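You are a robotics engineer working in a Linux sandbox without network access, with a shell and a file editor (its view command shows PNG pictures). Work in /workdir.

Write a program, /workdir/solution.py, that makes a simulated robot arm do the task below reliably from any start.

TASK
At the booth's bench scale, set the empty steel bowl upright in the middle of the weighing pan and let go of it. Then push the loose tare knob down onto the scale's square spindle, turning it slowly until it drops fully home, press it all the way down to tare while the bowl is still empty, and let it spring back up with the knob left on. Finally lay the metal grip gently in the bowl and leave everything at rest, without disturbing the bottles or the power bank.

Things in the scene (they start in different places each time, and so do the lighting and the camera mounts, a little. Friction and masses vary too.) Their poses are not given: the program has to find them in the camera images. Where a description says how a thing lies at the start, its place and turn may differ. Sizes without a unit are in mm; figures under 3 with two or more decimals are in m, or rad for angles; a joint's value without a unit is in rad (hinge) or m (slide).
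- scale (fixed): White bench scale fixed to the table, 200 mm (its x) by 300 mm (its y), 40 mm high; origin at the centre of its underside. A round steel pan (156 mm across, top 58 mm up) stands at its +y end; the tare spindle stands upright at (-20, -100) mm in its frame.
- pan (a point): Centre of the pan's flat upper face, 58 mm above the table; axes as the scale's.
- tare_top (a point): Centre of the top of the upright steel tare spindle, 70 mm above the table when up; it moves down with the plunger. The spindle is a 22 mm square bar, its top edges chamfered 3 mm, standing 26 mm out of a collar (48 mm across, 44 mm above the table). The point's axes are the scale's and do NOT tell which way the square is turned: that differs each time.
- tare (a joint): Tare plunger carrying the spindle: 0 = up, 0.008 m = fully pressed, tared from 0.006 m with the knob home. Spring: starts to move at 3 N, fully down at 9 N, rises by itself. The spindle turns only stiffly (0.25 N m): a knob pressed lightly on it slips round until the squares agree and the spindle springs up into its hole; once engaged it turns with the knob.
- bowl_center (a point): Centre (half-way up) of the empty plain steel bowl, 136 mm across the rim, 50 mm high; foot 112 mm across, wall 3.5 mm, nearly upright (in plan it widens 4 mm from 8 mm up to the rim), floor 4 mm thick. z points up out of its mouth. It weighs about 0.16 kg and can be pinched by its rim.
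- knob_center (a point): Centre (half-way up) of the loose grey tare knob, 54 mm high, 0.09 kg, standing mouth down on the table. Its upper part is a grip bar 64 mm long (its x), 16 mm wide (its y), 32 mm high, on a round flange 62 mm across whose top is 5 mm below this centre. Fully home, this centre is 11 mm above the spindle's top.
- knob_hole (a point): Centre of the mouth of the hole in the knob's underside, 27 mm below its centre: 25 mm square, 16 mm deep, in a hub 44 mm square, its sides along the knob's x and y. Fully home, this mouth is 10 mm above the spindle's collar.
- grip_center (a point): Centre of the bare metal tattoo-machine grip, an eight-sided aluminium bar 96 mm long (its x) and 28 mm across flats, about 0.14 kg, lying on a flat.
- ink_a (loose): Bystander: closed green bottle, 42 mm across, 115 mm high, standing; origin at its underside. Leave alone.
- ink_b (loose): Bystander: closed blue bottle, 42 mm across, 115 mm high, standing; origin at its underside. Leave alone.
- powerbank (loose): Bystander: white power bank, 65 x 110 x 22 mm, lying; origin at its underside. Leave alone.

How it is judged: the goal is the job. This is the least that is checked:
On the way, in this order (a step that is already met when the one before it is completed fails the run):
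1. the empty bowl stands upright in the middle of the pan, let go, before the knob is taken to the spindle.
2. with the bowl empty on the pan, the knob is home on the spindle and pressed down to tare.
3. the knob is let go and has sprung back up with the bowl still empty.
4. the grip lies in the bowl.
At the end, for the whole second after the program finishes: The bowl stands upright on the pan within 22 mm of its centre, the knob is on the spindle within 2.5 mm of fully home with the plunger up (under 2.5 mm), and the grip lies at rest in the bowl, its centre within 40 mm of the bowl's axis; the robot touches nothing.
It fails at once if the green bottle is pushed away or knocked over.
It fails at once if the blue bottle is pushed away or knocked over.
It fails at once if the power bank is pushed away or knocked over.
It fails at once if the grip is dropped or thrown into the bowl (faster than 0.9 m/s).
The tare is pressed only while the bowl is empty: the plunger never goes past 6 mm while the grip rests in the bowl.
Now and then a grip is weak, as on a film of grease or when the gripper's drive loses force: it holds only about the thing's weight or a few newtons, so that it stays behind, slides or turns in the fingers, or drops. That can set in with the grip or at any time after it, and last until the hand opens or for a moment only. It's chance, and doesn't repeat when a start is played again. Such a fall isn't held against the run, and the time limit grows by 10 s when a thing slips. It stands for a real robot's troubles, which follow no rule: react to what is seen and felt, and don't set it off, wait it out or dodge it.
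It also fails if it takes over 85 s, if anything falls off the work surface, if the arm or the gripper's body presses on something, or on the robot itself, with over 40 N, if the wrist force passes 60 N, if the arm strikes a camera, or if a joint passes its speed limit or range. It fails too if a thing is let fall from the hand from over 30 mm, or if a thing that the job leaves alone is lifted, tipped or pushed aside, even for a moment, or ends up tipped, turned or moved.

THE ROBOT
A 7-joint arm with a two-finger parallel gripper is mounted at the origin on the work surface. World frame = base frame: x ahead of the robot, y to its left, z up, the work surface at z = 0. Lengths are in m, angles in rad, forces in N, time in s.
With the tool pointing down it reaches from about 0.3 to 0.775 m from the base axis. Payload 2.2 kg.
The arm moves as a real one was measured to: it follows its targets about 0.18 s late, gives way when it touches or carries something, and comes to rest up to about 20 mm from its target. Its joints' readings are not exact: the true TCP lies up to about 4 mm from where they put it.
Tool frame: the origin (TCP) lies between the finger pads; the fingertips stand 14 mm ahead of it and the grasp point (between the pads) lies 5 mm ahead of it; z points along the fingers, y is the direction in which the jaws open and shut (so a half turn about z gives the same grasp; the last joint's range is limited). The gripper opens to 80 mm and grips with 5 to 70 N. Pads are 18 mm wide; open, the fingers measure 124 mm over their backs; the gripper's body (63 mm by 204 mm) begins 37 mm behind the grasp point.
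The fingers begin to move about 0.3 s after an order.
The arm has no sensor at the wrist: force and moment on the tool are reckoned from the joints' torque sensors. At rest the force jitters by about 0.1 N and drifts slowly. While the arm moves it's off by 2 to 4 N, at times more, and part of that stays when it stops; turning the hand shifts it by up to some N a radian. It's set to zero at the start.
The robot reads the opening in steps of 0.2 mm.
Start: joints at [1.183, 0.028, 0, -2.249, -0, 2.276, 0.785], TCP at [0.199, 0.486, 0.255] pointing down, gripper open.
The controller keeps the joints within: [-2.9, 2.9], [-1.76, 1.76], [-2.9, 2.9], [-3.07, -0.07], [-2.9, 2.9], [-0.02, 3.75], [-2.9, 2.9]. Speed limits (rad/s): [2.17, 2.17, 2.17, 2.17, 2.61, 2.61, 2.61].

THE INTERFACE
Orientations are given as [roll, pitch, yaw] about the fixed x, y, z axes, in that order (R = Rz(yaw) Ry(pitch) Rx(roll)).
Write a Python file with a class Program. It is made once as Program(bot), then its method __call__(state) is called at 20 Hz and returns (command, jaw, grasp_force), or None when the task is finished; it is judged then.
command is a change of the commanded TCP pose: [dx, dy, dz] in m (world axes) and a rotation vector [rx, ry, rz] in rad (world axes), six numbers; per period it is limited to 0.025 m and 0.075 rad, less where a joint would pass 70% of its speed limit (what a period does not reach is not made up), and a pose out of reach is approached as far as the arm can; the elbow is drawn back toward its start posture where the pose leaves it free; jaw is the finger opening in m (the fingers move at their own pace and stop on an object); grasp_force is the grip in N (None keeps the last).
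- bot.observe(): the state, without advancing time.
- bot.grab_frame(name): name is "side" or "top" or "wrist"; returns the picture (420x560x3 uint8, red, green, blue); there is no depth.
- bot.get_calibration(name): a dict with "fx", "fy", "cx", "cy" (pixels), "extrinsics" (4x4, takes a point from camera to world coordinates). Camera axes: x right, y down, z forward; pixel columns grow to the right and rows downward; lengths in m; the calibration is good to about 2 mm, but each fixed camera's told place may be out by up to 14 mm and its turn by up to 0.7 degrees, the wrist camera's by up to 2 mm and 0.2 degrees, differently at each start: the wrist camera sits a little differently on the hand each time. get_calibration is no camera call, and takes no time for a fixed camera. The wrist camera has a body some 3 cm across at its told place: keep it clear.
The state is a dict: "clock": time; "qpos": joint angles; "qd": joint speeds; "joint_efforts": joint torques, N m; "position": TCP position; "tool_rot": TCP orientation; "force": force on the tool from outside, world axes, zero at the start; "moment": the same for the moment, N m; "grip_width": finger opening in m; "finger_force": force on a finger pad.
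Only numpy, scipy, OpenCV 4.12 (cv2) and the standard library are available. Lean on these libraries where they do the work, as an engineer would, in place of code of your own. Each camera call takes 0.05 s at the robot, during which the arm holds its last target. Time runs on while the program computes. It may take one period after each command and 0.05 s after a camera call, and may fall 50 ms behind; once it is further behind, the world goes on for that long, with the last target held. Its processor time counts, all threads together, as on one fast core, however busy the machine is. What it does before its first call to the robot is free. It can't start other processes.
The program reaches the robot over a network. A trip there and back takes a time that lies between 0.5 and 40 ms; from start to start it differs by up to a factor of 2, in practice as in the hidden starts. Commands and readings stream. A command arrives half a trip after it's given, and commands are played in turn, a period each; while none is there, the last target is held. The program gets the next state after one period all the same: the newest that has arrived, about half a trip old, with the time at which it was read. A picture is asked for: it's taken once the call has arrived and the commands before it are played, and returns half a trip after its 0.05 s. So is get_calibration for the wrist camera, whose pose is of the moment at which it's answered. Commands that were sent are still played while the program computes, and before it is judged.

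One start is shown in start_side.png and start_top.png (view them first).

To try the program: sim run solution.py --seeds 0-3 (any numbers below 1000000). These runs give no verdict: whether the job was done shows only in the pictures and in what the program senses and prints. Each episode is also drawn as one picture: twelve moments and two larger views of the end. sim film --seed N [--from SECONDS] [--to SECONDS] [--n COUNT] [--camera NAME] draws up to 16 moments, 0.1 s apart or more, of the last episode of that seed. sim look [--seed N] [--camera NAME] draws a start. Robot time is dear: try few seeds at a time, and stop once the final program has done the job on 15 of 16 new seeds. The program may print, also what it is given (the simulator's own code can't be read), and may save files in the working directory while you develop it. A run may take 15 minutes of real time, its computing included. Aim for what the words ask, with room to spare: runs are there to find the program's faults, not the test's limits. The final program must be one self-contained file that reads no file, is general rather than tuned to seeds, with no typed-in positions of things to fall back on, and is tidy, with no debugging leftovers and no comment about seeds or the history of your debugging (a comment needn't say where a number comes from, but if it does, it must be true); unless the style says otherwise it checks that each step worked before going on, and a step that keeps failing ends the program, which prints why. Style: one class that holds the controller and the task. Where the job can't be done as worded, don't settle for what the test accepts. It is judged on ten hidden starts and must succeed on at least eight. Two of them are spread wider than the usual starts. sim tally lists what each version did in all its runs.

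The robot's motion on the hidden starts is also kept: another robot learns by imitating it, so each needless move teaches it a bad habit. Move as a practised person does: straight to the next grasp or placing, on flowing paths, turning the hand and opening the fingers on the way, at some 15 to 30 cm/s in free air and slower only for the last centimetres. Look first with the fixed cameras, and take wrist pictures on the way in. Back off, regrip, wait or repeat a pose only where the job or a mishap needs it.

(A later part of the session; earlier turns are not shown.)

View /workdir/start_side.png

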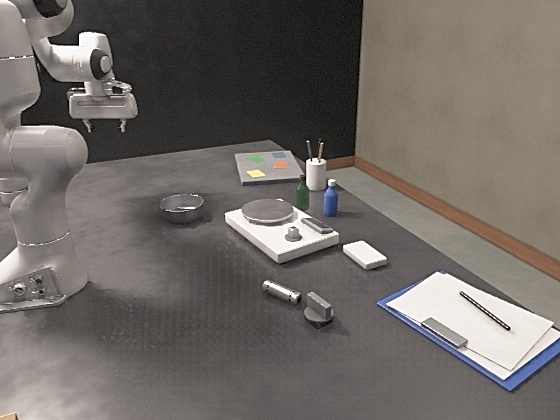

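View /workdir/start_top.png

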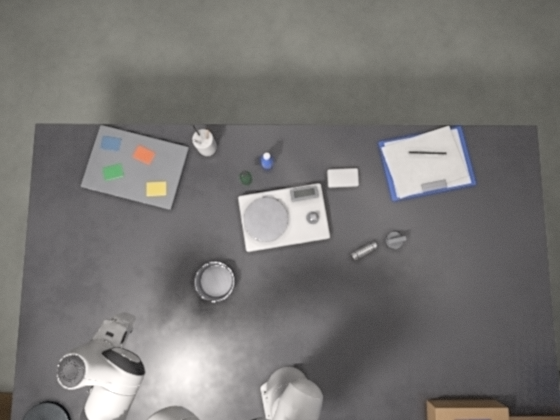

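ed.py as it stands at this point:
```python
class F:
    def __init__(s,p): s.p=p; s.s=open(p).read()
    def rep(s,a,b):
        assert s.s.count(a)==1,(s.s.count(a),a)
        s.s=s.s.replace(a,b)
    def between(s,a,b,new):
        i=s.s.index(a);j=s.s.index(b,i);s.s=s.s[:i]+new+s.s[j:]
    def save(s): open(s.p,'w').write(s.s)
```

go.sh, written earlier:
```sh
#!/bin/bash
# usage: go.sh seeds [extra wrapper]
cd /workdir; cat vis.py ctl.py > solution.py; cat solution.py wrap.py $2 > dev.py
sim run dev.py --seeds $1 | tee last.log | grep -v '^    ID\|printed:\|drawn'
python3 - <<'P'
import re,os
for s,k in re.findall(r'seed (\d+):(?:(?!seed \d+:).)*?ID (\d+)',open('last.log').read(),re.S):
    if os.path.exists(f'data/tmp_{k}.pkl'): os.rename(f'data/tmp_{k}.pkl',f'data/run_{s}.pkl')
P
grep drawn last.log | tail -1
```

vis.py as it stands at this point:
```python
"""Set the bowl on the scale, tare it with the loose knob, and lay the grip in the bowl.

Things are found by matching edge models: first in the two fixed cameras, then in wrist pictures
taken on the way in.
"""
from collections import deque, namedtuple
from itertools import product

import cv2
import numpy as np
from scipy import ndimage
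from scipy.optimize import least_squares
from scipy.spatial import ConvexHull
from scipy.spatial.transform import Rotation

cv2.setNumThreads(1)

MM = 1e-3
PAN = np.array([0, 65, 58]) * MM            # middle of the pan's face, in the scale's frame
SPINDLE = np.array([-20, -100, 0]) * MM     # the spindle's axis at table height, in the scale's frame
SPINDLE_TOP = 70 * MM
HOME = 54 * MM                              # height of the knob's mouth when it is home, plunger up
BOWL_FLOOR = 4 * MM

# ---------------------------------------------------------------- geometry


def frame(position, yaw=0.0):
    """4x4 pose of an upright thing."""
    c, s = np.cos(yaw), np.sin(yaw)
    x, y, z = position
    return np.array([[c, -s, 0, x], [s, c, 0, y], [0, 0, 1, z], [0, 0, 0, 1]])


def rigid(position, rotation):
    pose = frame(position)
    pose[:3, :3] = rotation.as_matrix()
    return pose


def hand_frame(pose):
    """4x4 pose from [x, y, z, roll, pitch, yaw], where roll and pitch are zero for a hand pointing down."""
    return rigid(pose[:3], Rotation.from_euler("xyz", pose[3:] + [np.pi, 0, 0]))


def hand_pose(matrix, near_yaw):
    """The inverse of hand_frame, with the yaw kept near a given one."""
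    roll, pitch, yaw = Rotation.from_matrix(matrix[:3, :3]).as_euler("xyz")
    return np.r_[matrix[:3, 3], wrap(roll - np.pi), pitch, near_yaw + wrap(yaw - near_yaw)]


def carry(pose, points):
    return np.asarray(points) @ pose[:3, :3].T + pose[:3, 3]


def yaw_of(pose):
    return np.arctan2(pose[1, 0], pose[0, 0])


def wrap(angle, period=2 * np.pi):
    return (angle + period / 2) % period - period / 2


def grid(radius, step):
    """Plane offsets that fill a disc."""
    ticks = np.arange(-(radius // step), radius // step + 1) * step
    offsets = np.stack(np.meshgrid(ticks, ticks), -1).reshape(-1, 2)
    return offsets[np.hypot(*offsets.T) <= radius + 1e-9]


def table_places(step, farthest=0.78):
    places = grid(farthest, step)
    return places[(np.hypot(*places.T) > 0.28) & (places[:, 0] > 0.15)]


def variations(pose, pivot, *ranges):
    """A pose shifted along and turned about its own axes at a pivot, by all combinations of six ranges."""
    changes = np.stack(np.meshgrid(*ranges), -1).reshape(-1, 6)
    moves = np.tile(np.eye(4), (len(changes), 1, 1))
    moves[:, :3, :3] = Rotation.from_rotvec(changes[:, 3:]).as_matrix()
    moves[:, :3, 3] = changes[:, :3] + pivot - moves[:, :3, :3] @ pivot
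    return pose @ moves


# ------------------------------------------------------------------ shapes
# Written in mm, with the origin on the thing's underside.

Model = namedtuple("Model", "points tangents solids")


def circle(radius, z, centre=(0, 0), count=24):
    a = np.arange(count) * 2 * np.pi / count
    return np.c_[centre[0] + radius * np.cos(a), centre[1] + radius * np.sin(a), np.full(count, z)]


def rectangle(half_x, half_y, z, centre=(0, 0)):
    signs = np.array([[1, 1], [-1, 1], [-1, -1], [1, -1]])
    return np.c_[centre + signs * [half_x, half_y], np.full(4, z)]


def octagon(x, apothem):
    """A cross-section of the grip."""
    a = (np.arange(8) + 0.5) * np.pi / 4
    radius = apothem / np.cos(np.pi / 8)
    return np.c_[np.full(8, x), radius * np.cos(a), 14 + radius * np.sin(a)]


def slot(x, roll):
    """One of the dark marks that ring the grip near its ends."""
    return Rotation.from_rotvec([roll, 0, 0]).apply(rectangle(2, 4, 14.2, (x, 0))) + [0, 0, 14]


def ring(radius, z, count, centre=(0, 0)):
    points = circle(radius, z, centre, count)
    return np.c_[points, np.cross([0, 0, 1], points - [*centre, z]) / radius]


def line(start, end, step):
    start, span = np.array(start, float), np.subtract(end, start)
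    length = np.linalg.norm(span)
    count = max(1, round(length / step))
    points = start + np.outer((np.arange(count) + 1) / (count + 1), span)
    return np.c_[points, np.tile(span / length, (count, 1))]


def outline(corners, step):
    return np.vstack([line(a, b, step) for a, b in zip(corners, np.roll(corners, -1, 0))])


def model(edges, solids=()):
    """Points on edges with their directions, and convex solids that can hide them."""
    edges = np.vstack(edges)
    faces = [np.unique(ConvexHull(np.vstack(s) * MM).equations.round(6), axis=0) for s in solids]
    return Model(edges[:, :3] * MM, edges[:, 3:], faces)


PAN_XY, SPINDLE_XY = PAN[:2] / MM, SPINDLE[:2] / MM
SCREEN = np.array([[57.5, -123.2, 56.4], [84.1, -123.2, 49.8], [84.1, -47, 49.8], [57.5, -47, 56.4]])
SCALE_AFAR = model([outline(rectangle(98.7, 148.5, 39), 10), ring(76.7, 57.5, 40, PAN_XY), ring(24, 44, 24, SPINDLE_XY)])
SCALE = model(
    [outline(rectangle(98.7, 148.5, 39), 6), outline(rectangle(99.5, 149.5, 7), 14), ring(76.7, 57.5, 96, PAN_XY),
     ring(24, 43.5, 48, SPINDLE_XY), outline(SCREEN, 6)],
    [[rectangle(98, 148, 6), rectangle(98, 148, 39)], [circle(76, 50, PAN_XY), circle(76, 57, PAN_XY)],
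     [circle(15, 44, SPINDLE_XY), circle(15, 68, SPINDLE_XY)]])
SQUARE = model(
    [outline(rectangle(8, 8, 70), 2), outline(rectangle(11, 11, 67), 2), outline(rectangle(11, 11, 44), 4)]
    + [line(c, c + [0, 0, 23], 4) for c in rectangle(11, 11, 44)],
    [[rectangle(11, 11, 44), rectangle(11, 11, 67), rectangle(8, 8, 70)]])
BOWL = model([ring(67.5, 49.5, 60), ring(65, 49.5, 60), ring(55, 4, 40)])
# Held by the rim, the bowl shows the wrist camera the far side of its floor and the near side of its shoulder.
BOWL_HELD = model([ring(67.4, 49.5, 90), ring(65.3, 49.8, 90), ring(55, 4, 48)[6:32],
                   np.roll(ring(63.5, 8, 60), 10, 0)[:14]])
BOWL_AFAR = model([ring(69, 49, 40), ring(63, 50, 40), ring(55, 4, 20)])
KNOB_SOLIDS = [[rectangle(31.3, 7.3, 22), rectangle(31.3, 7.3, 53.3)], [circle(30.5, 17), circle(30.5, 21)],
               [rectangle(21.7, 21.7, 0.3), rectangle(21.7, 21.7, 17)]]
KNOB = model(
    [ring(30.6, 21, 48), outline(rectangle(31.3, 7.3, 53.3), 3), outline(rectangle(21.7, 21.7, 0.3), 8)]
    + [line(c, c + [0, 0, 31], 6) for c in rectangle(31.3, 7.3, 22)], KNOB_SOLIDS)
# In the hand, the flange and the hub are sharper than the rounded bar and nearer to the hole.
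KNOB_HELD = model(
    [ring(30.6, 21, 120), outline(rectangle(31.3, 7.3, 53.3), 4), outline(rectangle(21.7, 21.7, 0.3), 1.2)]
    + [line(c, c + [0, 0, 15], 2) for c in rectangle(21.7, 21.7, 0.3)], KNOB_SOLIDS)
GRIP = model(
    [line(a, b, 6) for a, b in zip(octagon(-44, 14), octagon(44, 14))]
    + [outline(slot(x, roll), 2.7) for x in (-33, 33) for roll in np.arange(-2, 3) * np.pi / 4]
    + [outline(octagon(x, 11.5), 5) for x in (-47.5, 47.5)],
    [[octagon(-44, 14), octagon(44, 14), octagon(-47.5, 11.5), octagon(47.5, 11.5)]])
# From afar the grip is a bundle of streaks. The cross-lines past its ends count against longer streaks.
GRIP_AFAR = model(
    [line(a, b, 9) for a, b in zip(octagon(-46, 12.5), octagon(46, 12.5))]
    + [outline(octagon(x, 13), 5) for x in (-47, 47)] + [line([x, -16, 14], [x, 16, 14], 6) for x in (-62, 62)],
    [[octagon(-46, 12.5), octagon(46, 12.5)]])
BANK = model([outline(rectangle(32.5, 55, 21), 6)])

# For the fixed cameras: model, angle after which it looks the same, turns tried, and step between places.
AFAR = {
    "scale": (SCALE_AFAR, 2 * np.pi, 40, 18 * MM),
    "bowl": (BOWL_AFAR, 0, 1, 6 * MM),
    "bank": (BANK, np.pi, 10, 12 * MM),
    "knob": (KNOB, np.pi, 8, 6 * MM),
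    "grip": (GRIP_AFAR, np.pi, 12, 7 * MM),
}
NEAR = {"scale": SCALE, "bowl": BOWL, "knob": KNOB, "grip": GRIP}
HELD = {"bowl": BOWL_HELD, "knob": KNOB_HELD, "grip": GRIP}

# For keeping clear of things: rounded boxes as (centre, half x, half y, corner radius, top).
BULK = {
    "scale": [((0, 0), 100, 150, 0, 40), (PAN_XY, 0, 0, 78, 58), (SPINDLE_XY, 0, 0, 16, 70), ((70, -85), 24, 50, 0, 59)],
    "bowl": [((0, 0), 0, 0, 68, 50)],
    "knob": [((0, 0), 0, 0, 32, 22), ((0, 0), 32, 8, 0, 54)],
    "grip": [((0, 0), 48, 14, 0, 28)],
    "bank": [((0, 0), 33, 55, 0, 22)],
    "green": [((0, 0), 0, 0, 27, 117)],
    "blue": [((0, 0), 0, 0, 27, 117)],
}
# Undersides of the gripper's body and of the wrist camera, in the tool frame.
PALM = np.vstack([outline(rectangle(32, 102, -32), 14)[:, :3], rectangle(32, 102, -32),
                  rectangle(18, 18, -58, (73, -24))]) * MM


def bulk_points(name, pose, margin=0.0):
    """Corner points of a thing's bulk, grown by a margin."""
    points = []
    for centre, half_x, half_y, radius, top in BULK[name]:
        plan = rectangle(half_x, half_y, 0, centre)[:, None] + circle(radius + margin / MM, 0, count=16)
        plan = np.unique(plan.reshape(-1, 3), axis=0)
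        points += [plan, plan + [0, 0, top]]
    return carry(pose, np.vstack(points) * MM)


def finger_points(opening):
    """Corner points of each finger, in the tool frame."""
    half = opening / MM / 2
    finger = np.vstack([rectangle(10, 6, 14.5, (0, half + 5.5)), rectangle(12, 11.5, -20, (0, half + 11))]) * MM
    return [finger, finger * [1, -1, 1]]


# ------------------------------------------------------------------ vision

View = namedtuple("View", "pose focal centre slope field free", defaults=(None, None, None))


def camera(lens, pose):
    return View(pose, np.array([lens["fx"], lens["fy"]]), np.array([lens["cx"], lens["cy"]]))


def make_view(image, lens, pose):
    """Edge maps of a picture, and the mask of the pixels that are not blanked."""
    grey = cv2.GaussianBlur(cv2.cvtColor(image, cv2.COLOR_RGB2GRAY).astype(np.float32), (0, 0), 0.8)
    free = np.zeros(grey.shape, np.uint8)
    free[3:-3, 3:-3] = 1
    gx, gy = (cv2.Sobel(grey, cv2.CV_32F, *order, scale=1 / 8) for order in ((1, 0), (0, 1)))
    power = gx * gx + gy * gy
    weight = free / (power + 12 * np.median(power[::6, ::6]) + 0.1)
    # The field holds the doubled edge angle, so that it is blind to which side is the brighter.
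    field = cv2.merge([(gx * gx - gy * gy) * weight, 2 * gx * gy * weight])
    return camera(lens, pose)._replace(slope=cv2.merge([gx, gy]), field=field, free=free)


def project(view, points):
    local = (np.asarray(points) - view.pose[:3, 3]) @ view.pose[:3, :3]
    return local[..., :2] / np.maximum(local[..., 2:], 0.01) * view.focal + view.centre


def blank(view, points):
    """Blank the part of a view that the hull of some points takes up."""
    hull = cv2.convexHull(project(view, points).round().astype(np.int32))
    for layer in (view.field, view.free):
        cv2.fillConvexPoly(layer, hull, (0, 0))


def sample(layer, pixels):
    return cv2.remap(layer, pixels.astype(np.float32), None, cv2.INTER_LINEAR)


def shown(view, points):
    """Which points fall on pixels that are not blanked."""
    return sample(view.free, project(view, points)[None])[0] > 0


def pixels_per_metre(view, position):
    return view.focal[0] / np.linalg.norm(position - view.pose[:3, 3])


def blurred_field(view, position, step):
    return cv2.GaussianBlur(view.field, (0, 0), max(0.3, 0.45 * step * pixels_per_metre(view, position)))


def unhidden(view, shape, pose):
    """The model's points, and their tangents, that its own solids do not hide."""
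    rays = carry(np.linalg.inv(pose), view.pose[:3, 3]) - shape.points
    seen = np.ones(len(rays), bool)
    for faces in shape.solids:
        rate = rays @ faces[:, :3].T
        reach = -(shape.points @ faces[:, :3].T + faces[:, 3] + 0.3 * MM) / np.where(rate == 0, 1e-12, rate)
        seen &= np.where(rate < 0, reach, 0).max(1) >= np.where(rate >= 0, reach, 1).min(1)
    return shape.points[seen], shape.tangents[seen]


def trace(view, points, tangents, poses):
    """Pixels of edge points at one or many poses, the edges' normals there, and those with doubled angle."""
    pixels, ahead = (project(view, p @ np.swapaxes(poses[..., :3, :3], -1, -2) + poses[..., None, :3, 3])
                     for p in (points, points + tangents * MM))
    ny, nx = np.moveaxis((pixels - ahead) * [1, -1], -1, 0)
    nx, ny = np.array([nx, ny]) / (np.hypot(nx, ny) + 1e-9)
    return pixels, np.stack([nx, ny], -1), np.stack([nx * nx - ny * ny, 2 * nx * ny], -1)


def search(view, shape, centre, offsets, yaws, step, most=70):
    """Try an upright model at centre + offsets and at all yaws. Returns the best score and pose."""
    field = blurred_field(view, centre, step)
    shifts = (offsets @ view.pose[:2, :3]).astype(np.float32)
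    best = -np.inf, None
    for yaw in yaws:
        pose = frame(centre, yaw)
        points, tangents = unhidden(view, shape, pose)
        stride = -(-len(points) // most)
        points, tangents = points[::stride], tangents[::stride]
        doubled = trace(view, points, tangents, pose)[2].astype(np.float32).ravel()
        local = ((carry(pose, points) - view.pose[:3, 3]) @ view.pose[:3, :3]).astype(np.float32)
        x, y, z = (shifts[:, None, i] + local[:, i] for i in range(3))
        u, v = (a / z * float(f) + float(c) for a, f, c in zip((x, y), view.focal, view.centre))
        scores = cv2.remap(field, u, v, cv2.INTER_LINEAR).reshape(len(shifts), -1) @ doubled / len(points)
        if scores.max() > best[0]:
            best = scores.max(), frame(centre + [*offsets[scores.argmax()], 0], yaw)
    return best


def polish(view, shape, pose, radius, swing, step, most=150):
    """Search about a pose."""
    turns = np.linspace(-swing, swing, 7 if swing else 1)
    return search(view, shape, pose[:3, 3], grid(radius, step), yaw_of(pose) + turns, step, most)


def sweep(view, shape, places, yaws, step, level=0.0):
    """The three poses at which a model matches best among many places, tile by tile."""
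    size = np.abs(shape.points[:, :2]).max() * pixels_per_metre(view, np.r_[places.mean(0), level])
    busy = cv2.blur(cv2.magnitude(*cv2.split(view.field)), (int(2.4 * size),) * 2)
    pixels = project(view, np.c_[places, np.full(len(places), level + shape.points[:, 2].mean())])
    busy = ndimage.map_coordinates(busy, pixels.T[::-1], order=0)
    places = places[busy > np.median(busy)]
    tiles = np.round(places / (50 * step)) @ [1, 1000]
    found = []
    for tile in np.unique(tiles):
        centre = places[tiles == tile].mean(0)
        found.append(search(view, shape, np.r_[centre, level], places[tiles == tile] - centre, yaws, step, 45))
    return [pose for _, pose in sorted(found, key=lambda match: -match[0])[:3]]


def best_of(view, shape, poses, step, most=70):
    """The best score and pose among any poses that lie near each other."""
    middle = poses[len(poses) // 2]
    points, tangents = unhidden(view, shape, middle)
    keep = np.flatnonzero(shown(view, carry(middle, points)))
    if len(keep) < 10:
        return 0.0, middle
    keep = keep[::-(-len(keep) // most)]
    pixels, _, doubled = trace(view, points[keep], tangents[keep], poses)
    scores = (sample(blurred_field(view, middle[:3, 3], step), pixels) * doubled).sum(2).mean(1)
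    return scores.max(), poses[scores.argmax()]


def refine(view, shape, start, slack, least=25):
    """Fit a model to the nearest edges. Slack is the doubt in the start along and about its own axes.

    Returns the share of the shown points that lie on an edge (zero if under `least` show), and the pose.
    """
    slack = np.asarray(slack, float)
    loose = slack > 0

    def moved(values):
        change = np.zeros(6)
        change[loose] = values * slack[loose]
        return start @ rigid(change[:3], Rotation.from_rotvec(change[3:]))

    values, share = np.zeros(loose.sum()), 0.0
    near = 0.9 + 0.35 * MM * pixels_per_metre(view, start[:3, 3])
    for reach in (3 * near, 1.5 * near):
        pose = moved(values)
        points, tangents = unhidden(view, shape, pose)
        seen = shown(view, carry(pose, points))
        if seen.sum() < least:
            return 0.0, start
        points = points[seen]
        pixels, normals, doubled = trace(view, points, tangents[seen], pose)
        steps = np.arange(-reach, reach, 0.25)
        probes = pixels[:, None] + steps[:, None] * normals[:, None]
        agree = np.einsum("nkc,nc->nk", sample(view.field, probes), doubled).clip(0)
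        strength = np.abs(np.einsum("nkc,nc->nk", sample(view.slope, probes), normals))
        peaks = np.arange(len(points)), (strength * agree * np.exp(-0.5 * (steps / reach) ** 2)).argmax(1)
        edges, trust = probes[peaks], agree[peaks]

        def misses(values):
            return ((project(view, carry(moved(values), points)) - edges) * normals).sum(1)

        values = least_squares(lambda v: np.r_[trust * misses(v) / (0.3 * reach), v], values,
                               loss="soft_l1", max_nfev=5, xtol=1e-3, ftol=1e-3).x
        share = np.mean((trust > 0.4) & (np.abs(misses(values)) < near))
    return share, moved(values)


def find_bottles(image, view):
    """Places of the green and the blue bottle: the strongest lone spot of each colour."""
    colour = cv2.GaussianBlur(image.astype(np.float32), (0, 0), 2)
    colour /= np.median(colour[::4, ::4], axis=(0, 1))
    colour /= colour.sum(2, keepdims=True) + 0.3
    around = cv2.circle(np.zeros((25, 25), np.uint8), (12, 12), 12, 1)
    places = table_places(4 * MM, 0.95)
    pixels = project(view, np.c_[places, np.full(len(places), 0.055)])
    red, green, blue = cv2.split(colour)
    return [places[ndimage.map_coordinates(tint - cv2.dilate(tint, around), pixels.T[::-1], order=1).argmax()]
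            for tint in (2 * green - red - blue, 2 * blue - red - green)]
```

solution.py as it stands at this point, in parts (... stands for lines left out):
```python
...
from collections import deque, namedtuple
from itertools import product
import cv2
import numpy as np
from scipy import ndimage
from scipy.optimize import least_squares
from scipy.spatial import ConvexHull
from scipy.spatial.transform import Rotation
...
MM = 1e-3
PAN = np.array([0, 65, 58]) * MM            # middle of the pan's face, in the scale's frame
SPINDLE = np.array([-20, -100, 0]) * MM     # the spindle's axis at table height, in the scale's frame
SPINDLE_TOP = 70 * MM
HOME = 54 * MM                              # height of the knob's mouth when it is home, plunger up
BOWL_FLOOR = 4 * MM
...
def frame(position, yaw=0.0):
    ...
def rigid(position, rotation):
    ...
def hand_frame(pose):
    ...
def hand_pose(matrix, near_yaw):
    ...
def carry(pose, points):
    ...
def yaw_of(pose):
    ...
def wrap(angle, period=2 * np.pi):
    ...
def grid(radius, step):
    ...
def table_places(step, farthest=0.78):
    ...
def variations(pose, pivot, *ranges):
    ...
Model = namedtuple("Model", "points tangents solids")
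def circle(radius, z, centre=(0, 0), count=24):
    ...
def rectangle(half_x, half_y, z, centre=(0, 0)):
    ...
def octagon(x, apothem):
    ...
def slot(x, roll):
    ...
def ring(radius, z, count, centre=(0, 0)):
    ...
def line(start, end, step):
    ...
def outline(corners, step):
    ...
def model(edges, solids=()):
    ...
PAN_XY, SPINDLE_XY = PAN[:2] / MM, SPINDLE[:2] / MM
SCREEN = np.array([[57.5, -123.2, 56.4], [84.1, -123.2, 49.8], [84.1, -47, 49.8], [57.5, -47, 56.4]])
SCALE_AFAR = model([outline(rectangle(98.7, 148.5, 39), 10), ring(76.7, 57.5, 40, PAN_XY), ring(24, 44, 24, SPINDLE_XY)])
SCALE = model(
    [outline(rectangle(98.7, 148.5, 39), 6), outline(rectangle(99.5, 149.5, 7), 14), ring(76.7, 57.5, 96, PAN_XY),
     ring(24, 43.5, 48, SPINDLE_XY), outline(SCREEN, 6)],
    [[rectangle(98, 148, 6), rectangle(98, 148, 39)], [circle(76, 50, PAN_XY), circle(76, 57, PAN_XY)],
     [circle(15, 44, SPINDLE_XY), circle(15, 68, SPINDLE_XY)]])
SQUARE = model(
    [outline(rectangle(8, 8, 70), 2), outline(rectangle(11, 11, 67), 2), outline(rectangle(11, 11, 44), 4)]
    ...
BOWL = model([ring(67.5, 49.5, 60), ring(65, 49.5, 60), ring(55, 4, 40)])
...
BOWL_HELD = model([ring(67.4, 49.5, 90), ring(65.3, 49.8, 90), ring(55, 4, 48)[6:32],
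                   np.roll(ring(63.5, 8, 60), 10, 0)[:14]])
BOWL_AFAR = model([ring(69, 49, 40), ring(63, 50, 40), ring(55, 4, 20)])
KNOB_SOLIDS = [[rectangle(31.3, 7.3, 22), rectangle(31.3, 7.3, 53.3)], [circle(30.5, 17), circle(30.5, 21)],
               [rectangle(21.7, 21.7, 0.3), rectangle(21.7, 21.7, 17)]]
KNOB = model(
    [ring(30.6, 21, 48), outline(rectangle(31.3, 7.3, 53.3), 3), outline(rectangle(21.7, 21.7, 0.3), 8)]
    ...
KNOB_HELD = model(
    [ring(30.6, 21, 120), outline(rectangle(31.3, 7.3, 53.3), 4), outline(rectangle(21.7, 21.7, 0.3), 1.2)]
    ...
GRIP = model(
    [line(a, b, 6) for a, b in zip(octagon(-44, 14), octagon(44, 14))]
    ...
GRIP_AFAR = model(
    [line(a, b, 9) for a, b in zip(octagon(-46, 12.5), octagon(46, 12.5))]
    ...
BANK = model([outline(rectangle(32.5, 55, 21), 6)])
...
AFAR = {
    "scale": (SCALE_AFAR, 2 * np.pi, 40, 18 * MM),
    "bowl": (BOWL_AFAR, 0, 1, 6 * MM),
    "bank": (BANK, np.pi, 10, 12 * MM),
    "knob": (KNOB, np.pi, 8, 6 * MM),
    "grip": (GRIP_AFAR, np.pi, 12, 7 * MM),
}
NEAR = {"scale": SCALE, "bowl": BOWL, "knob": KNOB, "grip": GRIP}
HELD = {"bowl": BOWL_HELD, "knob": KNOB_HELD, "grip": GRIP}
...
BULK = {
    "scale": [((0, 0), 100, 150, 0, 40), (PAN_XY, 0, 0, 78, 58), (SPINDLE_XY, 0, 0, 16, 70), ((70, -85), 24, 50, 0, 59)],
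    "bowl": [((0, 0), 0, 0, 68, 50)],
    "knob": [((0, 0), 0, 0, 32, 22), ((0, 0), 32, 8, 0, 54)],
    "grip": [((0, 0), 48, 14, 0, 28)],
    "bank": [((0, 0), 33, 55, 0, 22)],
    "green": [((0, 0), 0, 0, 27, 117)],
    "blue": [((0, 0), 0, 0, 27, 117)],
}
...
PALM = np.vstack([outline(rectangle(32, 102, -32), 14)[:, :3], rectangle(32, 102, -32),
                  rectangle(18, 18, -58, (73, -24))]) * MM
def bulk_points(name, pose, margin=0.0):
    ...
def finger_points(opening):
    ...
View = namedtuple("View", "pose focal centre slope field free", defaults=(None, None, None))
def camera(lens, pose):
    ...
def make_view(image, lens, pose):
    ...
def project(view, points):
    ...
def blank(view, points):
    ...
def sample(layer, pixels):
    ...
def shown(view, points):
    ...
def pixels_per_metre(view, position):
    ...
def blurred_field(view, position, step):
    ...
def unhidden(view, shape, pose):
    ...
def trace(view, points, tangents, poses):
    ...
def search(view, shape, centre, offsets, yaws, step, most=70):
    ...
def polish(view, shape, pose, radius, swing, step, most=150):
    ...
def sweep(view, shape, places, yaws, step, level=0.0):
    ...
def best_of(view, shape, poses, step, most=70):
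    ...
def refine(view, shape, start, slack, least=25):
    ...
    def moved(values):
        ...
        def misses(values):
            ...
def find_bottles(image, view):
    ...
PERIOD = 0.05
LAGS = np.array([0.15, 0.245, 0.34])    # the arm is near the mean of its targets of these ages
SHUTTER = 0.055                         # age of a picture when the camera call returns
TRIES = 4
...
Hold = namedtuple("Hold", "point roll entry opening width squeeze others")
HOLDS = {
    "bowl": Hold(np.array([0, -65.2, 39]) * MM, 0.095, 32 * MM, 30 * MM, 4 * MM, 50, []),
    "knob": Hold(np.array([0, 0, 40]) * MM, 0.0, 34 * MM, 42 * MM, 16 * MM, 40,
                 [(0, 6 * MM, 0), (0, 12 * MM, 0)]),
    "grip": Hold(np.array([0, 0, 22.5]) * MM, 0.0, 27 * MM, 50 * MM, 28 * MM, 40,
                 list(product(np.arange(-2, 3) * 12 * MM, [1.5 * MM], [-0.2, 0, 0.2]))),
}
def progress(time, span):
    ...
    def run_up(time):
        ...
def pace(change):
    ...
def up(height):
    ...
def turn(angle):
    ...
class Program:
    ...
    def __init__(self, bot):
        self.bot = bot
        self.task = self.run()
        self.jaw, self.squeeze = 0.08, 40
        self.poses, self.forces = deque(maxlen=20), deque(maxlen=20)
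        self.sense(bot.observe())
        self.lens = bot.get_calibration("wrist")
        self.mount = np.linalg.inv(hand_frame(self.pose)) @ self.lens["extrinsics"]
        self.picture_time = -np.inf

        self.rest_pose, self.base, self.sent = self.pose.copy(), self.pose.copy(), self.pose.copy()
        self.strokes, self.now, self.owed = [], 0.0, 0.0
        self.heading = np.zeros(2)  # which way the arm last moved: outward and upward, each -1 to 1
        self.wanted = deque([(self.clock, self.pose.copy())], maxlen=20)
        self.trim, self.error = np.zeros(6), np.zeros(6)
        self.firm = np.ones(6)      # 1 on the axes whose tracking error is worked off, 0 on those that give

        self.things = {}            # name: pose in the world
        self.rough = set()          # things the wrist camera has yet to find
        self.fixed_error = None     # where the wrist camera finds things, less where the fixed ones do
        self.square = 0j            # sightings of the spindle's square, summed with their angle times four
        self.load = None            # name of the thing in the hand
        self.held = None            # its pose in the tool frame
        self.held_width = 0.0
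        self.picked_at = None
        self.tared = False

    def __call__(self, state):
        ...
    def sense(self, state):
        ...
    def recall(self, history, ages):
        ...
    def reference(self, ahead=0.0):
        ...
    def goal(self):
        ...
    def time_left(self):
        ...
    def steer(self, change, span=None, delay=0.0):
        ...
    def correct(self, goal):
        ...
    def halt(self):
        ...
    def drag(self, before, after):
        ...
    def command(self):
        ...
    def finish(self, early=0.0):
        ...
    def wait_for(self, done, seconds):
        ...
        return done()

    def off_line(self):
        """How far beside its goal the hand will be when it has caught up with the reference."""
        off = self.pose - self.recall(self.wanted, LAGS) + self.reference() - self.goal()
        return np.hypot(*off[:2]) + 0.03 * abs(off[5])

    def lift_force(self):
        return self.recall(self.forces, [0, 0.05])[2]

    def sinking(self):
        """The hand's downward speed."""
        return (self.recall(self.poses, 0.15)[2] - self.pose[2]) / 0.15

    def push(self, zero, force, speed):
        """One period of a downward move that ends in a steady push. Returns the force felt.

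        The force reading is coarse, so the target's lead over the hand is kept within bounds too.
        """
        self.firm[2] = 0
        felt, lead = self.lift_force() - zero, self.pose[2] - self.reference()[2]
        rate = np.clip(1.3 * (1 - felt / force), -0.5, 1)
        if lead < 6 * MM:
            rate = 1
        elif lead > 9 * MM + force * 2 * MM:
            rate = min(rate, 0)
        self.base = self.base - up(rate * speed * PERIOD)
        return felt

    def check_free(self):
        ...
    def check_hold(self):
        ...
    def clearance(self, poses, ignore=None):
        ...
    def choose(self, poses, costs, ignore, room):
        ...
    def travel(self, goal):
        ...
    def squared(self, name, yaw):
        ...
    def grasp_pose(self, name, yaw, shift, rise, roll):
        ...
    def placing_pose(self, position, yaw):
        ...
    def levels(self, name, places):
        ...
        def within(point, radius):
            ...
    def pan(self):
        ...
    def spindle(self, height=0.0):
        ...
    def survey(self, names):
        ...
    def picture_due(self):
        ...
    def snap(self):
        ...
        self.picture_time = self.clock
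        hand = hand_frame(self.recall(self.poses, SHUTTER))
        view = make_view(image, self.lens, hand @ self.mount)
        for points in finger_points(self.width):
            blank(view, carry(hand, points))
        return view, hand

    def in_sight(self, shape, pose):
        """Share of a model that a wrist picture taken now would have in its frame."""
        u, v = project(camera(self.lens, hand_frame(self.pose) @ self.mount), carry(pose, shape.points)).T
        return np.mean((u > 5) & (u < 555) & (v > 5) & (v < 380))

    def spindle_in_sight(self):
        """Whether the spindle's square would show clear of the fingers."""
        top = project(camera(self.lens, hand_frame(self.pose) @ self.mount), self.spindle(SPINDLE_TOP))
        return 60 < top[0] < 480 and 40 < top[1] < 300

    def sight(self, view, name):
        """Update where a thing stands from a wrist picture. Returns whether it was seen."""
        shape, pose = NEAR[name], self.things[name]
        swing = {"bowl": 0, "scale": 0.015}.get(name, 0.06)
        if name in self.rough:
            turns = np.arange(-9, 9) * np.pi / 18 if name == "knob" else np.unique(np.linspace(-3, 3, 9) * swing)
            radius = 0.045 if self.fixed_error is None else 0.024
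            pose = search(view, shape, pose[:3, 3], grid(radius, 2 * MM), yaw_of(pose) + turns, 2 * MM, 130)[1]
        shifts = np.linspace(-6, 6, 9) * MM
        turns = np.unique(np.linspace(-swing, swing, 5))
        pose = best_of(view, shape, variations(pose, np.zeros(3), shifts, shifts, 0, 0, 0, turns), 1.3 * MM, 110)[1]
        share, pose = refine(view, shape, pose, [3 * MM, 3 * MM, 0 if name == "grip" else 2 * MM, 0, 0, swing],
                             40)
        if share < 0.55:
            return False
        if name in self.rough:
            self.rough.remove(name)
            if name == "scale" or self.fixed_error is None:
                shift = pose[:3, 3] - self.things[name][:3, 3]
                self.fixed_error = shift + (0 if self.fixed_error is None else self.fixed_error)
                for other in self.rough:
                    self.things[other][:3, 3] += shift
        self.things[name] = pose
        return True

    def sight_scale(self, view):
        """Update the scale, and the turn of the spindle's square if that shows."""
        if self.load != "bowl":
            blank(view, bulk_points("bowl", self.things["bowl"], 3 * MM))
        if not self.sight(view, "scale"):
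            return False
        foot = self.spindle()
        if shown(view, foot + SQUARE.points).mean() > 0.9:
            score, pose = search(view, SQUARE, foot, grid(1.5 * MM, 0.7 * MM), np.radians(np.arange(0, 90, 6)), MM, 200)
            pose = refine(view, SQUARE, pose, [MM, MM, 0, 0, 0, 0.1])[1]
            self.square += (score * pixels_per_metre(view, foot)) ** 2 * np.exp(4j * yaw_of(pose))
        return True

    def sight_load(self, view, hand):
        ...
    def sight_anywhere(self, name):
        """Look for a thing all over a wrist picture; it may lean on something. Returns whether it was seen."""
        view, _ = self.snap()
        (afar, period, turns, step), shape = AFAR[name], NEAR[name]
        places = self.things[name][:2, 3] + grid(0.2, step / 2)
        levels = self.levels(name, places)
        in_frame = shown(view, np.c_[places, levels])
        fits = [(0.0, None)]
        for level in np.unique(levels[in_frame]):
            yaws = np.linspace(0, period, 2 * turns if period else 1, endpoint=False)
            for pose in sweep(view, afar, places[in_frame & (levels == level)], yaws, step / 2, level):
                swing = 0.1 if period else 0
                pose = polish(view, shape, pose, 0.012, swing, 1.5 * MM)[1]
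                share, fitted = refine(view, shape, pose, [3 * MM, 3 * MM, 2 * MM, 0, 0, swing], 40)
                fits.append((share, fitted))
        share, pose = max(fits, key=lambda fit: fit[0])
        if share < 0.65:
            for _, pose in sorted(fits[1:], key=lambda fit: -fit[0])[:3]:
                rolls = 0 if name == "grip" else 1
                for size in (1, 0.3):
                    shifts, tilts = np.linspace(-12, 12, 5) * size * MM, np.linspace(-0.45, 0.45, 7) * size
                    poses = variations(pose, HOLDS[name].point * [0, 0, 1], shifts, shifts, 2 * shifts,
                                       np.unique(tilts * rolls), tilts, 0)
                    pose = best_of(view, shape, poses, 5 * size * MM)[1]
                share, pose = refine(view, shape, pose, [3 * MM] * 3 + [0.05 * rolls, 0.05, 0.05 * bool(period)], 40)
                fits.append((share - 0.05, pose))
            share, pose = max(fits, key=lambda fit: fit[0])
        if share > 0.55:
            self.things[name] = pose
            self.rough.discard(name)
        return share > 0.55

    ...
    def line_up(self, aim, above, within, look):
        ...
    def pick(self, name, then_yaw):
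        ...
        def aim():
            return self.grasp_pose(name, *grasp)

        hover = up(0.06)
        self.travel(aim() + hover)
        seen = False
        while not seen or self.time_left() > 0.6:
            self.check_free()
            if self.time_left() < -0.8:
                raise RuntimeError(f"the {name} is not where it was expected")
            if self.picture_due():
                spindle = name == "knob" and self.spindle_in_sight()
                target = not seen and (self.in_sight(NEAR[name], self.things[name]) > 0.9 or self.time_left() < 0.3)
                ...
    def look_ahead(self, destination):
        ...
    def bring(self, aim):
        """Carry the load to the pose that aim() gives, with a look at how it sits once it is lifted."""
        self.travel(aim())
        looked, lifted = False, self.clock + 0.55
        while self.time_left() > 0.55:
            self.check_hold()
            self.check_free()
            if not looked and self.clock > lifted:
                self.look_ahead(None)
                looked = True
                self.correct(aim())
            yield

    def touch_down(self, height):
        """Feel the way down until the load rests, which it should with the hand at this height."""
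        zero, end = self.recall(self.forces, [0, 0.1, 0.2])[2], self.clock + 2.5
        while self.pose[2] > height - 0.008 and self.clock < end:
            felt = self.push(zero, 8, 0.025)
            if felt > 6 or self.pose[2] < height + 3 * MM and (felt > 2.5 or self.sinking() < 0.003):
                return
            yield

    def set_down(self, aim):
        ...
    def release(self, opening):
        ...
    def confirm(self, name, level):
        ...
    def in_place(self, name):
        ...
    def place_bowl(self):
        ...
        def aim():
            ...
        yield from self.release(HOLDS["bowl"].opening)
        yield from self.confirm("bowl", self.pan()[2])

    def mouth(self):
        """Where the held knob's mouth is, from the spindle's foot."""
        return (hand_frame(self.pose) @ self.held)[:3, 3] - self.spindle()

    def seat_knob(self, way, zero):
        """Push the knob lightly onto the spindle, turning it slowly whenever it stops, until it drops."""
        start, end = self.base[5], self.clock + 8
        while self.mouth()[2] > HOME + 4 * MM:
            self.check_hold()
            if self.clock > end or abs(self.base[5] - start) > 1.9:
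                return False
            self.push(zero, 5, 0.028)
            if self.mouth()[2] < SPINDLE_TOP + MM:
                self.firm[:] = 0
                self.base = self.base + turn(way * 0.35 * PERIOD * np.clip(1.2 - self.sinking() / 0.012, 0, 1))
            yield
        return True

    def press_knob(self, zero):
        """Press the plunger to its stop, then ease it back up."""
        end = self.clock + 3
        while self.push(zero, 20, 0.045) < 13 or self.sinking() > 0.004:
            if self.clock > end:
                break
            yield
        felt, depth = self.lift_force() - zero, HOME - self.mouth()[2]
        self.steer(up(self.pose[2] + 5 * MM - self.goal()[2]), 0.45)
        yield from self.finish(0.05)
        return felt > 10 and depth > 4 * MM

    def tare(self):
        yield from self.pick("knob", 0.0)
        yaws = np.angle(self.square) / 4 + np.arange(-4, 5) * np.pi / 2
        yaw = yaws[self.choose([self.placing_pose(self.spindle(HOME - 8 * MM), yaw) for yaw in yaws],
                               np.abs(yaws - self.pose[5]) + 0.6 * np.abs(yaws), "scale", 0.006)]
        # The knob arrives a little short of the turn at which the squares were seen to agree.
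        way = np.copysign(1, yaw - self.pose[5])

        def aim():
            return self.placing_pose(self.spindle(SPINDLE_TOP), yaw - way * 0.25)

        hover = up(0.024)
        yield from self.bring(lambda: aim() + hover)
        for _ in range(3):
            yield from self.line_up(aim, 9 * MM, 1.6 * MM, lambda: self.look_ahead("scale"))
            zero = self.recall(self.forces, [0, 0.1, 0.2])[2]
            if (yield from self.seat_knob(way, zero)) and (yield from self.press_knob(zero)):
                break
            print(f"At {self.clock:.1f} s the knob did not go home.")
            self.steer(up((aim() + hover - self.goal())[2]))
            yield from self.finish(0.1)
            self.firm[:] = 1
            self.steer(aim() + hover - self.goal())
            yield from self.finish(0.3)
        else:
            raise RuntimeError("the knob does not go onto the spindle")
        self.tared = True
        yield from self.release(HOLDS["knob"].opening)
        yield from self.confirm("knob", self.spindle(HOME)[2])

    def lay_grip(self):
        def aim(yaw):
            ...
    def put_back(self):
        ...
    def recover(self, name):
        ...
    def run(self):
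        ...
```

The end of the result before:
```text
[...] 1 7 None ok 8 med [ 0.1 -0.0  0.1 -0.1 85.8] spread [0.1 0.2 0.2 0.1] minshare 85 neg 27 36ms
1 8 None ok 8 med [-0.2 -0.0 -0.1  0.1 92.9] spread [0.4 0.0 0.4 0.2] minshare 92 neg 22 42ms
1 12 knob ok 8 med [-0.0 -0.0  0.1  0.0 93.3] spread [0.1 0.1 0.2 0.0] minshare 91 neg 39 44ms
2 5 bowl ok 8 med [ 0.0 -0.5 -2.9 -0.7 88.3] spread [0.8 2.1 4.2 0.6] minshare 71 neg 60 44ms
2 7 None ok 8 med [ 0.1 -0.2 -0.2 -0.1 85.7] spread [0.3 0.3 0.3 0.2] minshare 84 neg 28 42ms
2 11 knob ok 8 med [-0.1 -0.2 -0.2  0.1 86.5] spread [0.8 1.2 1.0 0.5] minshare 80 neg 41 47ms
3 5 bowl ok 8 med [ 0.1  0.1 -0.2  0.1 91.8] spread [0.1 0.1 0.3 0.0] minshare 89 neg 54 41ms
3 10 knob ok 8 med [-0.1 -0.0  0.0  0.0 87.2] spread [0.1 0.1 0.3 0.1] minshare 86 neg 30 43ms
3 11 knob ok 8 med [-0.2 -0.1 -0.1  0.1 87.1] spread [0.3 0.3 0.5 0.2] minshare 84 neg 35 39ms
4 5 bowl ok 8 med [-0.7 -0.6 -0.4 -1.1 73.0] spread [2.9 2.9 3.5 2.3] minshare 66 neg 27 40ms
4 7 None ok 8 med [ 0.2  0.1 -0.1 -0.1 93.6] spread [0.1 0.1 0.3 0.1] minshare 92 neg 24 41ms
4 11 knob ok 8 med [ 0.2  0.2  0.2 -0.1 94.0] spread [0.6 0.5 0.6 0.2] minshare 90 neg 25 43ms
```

```bash
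cd /workdir; python3 - <<'E'
from ed import F
f=F('ctl.py');rep,between=f.rep,f.between
between('        if share < 0.55:\n            return False','        self.things[name] = pose\n        return True','''        if share < (0.6 if name == "scale" else 0.5):
            return False
        self.rough.discard(name)
        if name == "scale" or self.fixed_error is None:
            shift = pose[:3, 3] - self.things[name][:3, 3]
            self.fixed_error = shift + (0 if self.fixed_error is None else self.fixed_error)
            for other in self.rough:
                self.things[other][:3, 3] += shift
''')
between('    def in_sight','    def sight(self','''    def in_sight(self, shape, pose):
        """Share of a model that a wrist picture taken now would show past the fingers and the load."""
        hand = hand_frame(self.pose)
        free = np.zeros((420, 560), np.uint8)
        free[15:-15, 15:-15] = 1
        view = camera(self.lens, hand @ self.mount)._replace(free=free, field=free)
        for points in finger_points(self.width) + ([bulk_points(self.load, self.held)] if self.load else []):
            blank(view, carry(hand, points))
        return shown(view, carry(pose, shape.points)).mean()

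    def square_wanted(self):
        return len(self.square) < 2 and self.in_sight(SQUARE, frame(self.spindle())) > 0.97

''')
rep("self.spindle_in_sight()","self.square_wanted()")
rep("self.in_sight(NEAR[name], self.things[name]) > 0.9 or","self.in_sight(NEAR[name], self.things[name]) > 0.85 or")
rep("self.square = 0j            # sightings of the spindle's square, summed with their angle times four","self.square = []            # sightings of the spindle's square, as weighted phasors of four times its yaw")
rep("self.square += (score * pixels_per_metre(view, foot)) ** 2 * np.exp(4j * yaw_of(pose))","self.square.append((score * pixels_per_metre(view, foot)) ** 2 * np.exp(4j * yaw_of(pose)))")
rep("SQUARE.points).mean() > 0.9","SQUARE.points).mean() > 0.8")
rep('''            if not looked and self.clock > lifted:
                self.look_ahead(None)
                looked = True
''','''            spindle = self.load == "knob" and not self.square and self.picture_due() and self.square_wanted()
            if spindle or not looked and self.clock > lifted:
                self.look_ahead("scale" if spindle else None)
                looked = True
''')
between('    def seat_knob','        return True\n\n    def press','''    def seat_knob(self, way):
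        """Push the knob lightly onto the spindle, turning it slowly whenever it stops, until it drops."""
        start, end = self.base[5], self.clock + 8
        while (height := self.mouth()[2]) > HOME + 4 * MM:
            self.check_hold()
            if self.clock > end or abs(self.base[5] - start) > 1.9:
                return False
            if height > SPINDLE_TOP + 1.5 * MM:
                self.zero_force()
            elif height > HOME + 6 * MM:
                self.base = self.base + turn(way * 0.35 * PERIOD * np.clip(1.2 - self.sinking() / 0.012, 0, 1))
            self.firm[:] = height > HOME + 8 * MM
            self.push(5, 0.028)
            yield
''')
rep("def press_knob(self, zero):","def press_knob(self):")
rep("self.push(zero, 20, 0.045)","self.push(20, 0.045)")
rep("self.lift_force() - zero, HOME","self.felt(), HOME")
between('    def lift_force','    def sinking','''    def zero_force(self):
        self.force_zero = self.recall(self.forces, [0, 0.05, 0.1])[2]

    def felt(self):
        """Upward force on the hand since it was last zeroed."""
        return self.recall(self.forces, [0, 0.05])[2] - self.force_zero

''')
rep("def push(self, zero, force, speed)","def push(self, force, speed)")
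rep("self.lift_force() - zero, self.pose","self.felt(), self.pose")
rep("if lead < 6 * MM:","if lead < 8 * MM:");rep("lead > 9 * MM + force * 2 * MM","lead > 4 * MM + force * 1.8 * MM")
rep("        zero, end = self.recall(self.forces, [0, 0.1, 0.2])[2], self.clock + 2.5\n","        self.zero_force()\n        end = self.clock + 2.5\n")
rep("self.push(zero, 8, 0.025)","self.push(8, 0.025)")
rep("        self.poses, self.forces = deque(maxlen=20), deque(maxlen=20)\n","        self.poses, self.forces = deque(maxlen=20), deque(maxlen=20)\n        self.force_zero = 0.0\n")
between('        yaws = np.angle(self.square)','        hover = up(0.024)','''        start = self.pose[5]

        @cache
        def plan(sightings):
            """The yaw at which the squares agree, and the way round in which the hand gets there."""
            yaws = np.angle(sum(sightings)) / 4 + np.arange(-4, 5) * np.pi / 2
            poses = [self.placing_pose(self.spindle(HOME - 8 * MM), yaw) for yaw in yaws]
            yaw = yaws[self.choose(poses, np.abs(yaws - start) + 0.6 * np.abs(yaws), "scale", 0.006)]
            return yaw, np.copysign(1, yaw - start)

        def aim():
            """The knob arrives a little short of that yaw, to be turned into it."""
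            yaw, way = plan(tuple(self.square))
            return self.placing_pose(self.spindle(SPINDLE_TOP), yaw - way * 0.25)

''')
between("            zero = self.recall(self.forces, [0, 0.1, 0.2])[2]\n","                break\n            print",'''            self.zero_force()
            if (yield from self.seat_knob(plan(tuple(self.square))[1])) and (yield from self.press_knob()):
''')
f.save()
f=F('vis.py');f.rep("from itertools","from functools import cache\nfrom itertools");f.save()
E
./go.sh 3-10; python3 summ.py 3 4 5 6 7 8 9 10
```

```text
seed 3: ran (32.22 s, 0.57 s of it while the program computed)
  peaks (forces smoothed over 0.04 s; joint_speed as a share of its limit): {'wrist_N': 16.22, 'joint_speed': 0.55}
    At 20.9 s the hold on the grip is weak.
    Done.
seed 4: ran (28.87 s, 0.5 s of it while the program computed)
  peaks (forces smoothed over 0.04 s; joint_speed as a share of its limit): {'wrist_N': 19.42, 'joint_speed': 0.43}
    Done.
seed 5: ran (32.26 s, 0.54 s of it while the program computed)
  peaks (forces smoothed over 0.04 s; joint_speed as a share of its limit): {'wrist_N': 14.21, 'joint_speed': 0.32}
    At 21.2 s the hold on the grip is weak.
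    Done.
seed 6: ran (45.68 s, 0.56 s of it while the program computed)
  peaks (forces smoothed over 0.04 s; joint_speed as a share of its limit): {'wrist_N': 14.16, 'joint_speed': 0.42}
    At 11.5 s the hold on the knob is weak.
    At 25.9 s the knob did not go home.
    At 30.4 s the knob did not go home.
    Done.
seed 7: ran (28.3 s, 0.48 s of it while the program computed)
  peaks (forces smoothed over 0.04 s; joint_speed as a share of its limit): {'wrist_N': 22.7, 'joint_speed': 0.39}
    Done.
seed 8: ran (29.42 s, 0.62 s of it while the program computed)
  peaks (forces smoothed over 0.04 s; joint_speed as a share of its limit): {'wrist_N': 14.72, 'joint_speed': 0.33}
    Done.
seed 9: ran (29.85 s, 0.49 s of it while the program computed)
  peaks (forces smoothed over 0.04 s; joint_speed as a share of its limit): {'wrist_N': 15.27, 'joint_speed': 0.31}
    At 3.8 s the bowl slipped.
    Done.
seed 10: ran (27.53 s, 0.67 s of it while the program computed)
  peaks (forces smoothed over 0.04 s; joint_speed as a share of its limit): {'wrist_N': 15.48, 'joint_speed': 0.35}
    Done.
8 run
seed 10 drawn, picture: /workdir/pics/film_43_10.png
== seed 3 pick 1.8 line_ 0.4 pick 1.5 bring 1.4 line_ 0.7 touch 0.8 relea 0.9 confi 0.1 pick 1.6 line_ 0.4 pick 1.4 bring 1.0 line_ 1.5 seat_ 1.8 press 1.1 relea 0.8 confi 0.1 pick 1.6 line_ 0.4 pick 1.4 bring 0.2 put_b 0.4 relea 0.8 recov 0.8 pick 0.5 line_ 0.4 pick 1.4 bring 2.1 line_ 0.6 set_d 0.8 touch 0.9 relea 0.8 confi 0.2
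  fits bo84 bo61 bo*70 bo*59 sc90 bo70 sc93 sq60 kn97 kn78 kn*71 kn*67 sc89 kn80 gr79 gr77 gr71 gr59 gr9 gr74 gr76 gr*65 gr*64 bo83 gr69
  bowl [-2.6  2.6  0.1] knob [0.7 1.4 2.0] grip [4.3 1.9 4.0] entry [5.0 4.4 5.0 5.2] sq [54.0] knobyaw 56.1
== seed 4 pick 2.2 line_ 0.4 pick 1.5 bring 1.1 line_ 0.7 touch 0.8 relea 0.8 confi 0.1 pick 1.9 line_ 0.4 pick 1.5 bring 1.3 line_ 1.6 seat_ 1.8 press 1.1 relea 0.8 confi 0.1 pick 2.1 line_ 0.5 pick 1.4 bring 2.3 line_ 0.6 set_d 0.8 touch 0.8 relea 0.9 confi 0.1
  fits bo81 bo78 bo*58 bo*59 sc77 bo80 sc83 sq55 sc93 sq74 kn76 kn90 kn*73 kn*82 sc100 kn74 gr66 gr63 gr*73 gr*65 bo73 gr70
  bowl [-2.9 -0.5 -0.8] knob [0.1 1.6 1.2] grip [ 1.5 -0.3  4.0] entry [6.2 2.8 8.9] sq [84.8 84.5] knobyaw 84.9
== seed 5 pick 2.3 line_ 0.4 pick 1.5 bring 1.2 line_ 0.7 touch 0.6 relea 0.8 confi 0.2 pick 2.1 line_ 0.4 pick 1.4 bring 1.7 line_ 0.7 seat_ 1.8 press 1.1 relea 0.8 confi 0.2 pick 1.3 line_ 0.5 pick 1.4 bring 0.2 put_b 0.3 relea 0.8 recov 0.8 pick 0.5 line_ 0.5 pick 1.4 bring 1.9 line_ 0.5 set_d 0.8 touch 0.9 relea 0.8 confi 0.2
  fits bo85 bo80 bo*77 bo*63 sc85 bo62 sc79 sq51 sc95 sq66 kn83 kn87 kn*91 kn*85 sc80 kn83 gr78 gr67 gr82 gr41 gr33 gr84 gr77 gr*49 gr*45 bo73 gr76
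  bowl [ 0.0  4.1 -1.7] knob [ 0.6  1.2 -1.6] grip [4.8 0.6 4.0] entry [5.6 4.5 3.6 3.3] sq [41.9 39.5] knobyaw 41.1
== seed 6 pick 1.9 line_ 0.4 pick 1.4 bring 1.6 line_ 0.5 touch 0.7 relea 0.8 confi 0.1 pick 2.0 line_ 0.4 pick 1.5 bring 0.2 put_b 0.3 relea 0.8 recov 0.8 pick 0.5 line_ 0.4 pick 1.4 bring 1.5 line_ 0.7 seat_ 8.0 tare 0.9 line_ 0.9 seat_ 1.9 press 0.9 tare 0.8 line_ 0.2 seat_ 1.9 press 1.2 relea 0.8 confi 0.1 pick 1.5 line_ 0.7 pick 1.4 bring 1.6 line_ 0.5 set_d 0.8 touch 0.9 relea 0.9 confi 0.1
  fits bo94 bo86 bo*51 bo*55 sc77 bo77 sc91 sq61 sc96 sq71 kn83 kn78 kn74 kn60 kn58 kn71 kn76 kn*75 kn*78 sc95 kn*59 sc90 kn*53 sc87 kn68 gr63 gr68 gr*77 gr*76 bo71 gr69
  bowl [-6.4 -0.6 -1.5] knob [-0.5  1.2  0.3] grip [0.6 1.0 4.0] entry [4.4 4.6 1.5 6.6] sq [42.0 39.2] knobyaw 44.1
== seed 7 pick 1.7 line_ 0.6 pick 1.4 bring 1.2 line_ 0.8 touch 0.7 relea 0.8 confi 0.1 pick 2.1 line_ 0.4 pick 1.5 bring 1.7 line_ 1.8 seat_ 1.2 press 1.2 relea 0.8 confi 0.1 pick 1.6 line_ 0.5 pick 1.4 bring 2.3 line_ 0.5 set_d 0.8 touch 0.6 relea 0.8 confi 0.2
  fits bo87 bo86 bo*80 bo*61 sc90 bo75 sc87 sq71 kn73 kn84 kn*86 kn*89 sc91 kn73 gr55 gr71 gr*70 gr*70 bo90 gr68
  bowl [-3.2  1.5  0.2] knob [-0.2  2.5  2.6] grip [ 2.0 -0.3  4.0] entry [5.5 3.2 5.5] sq [62.1] knobyaw 52.5
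== seed 8 pick 2.5 line_ 0.4 pick 1.5 bring 1.4 line_ 0.8 touch 0.8 relea 0.8 confi 0.2 pick 2.6 line_ 0.4 pick 1.5 bring 2.2 line_ 0.7 seat_ 1.5 press 1.1 relea 0.8 confi 0.1 pick 1.7 line_ 0.5 pick 1.4 bring 2.3 line_ 0.5 set_d 0.8 touch 0.7 relea 0.9 confi 0.1
  fits bo85 bo78 bo*62 bo*56 sc72 bo71 sc79 sq63 sc84 sq45 kn91 kn85 kn*82 kn*91 sc75 kn76 gr59 gr65 gr*67 gr*66 bo69 gr69
  bowl [ 0.1  3.6 -2.7] knob [-0.1  2.1 -0.3] grip [ 0.1 -0.6  4.0] entry [3.0 3.1 3.7] sq [39.6 36.3] knobyaw 32.4
== seed 9 pick 2.0 line_ 0.4 pick 1.4 bring 0.0 put_b 0.4 relea 0.8 recov 0.8 pick 0.5 line_ 0.4 pick 1.4 bring 2.4 line_ 0.5 touch 0.9 relea 0.8 confi 0.2 pick 1.4 line_ 0.4 pick 1.4 bring 0.9 line_ 0.6 seat_ 1.1 press 1.3 relea 0.8 confi 0.1 pick 1.0 line_ 0.8 pick 1.4 bring 1.3 line_ 0.5 set_d 0.8 touch 0.6 relea 0.9 confi 0.1
  fits bo76 bo70 bo79 bo23 bo10 bo82 bo84 bo*63 bo*59 sc50 bo66 sc72 sq44 sc92 sq40 kn82 kn71 kn*86 kn*85 sc81 kn68 gr55 gr55 gr*68 gr*65 bo73 gr59
  bowl [-1.4  8.6 -2.4] knob [0.0 2.5 0.4] grip [1.6 0.1 4.0] entry [6.9 5.0 3.3 4.1] sq [25.6 30.6] knobyaw 33.7
== seed 10 pick 1.9 line_ 0.5 pick 1.4 bring 1.4 line_ 0.6 touch 0.8 relea 0.8 confi 0.2 pick 1.8 line_ 0.4 pick 1.4 bring 1.3 line_ 0.6 seat_ 1.7 press 1.0 relea 0.8 confi 0.2 pick 1.9 line_ 0.4 pick 1.4 bring 2.5 line_ 0.5 set_d 0.8 touch 0.8 relea 0.9 confi 0.1
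  fits bo84 bo89 bo*58 bo*63 sc74 bo72 sc81 sq57 sc92 sq77 kn72 kn76 kn*80 kn*68 sc92 kn67 gr77 gr67 gr*74 gr*69 bo77 gr80
  bowl [-3.1  2.0 -0.4] knob [-0.7  0.4  0.8] grip [ 1.2 -1.2  4.0] entry [3.7 4.6 3.4] sq [79.4 78.6] knobyaw 78.7
```

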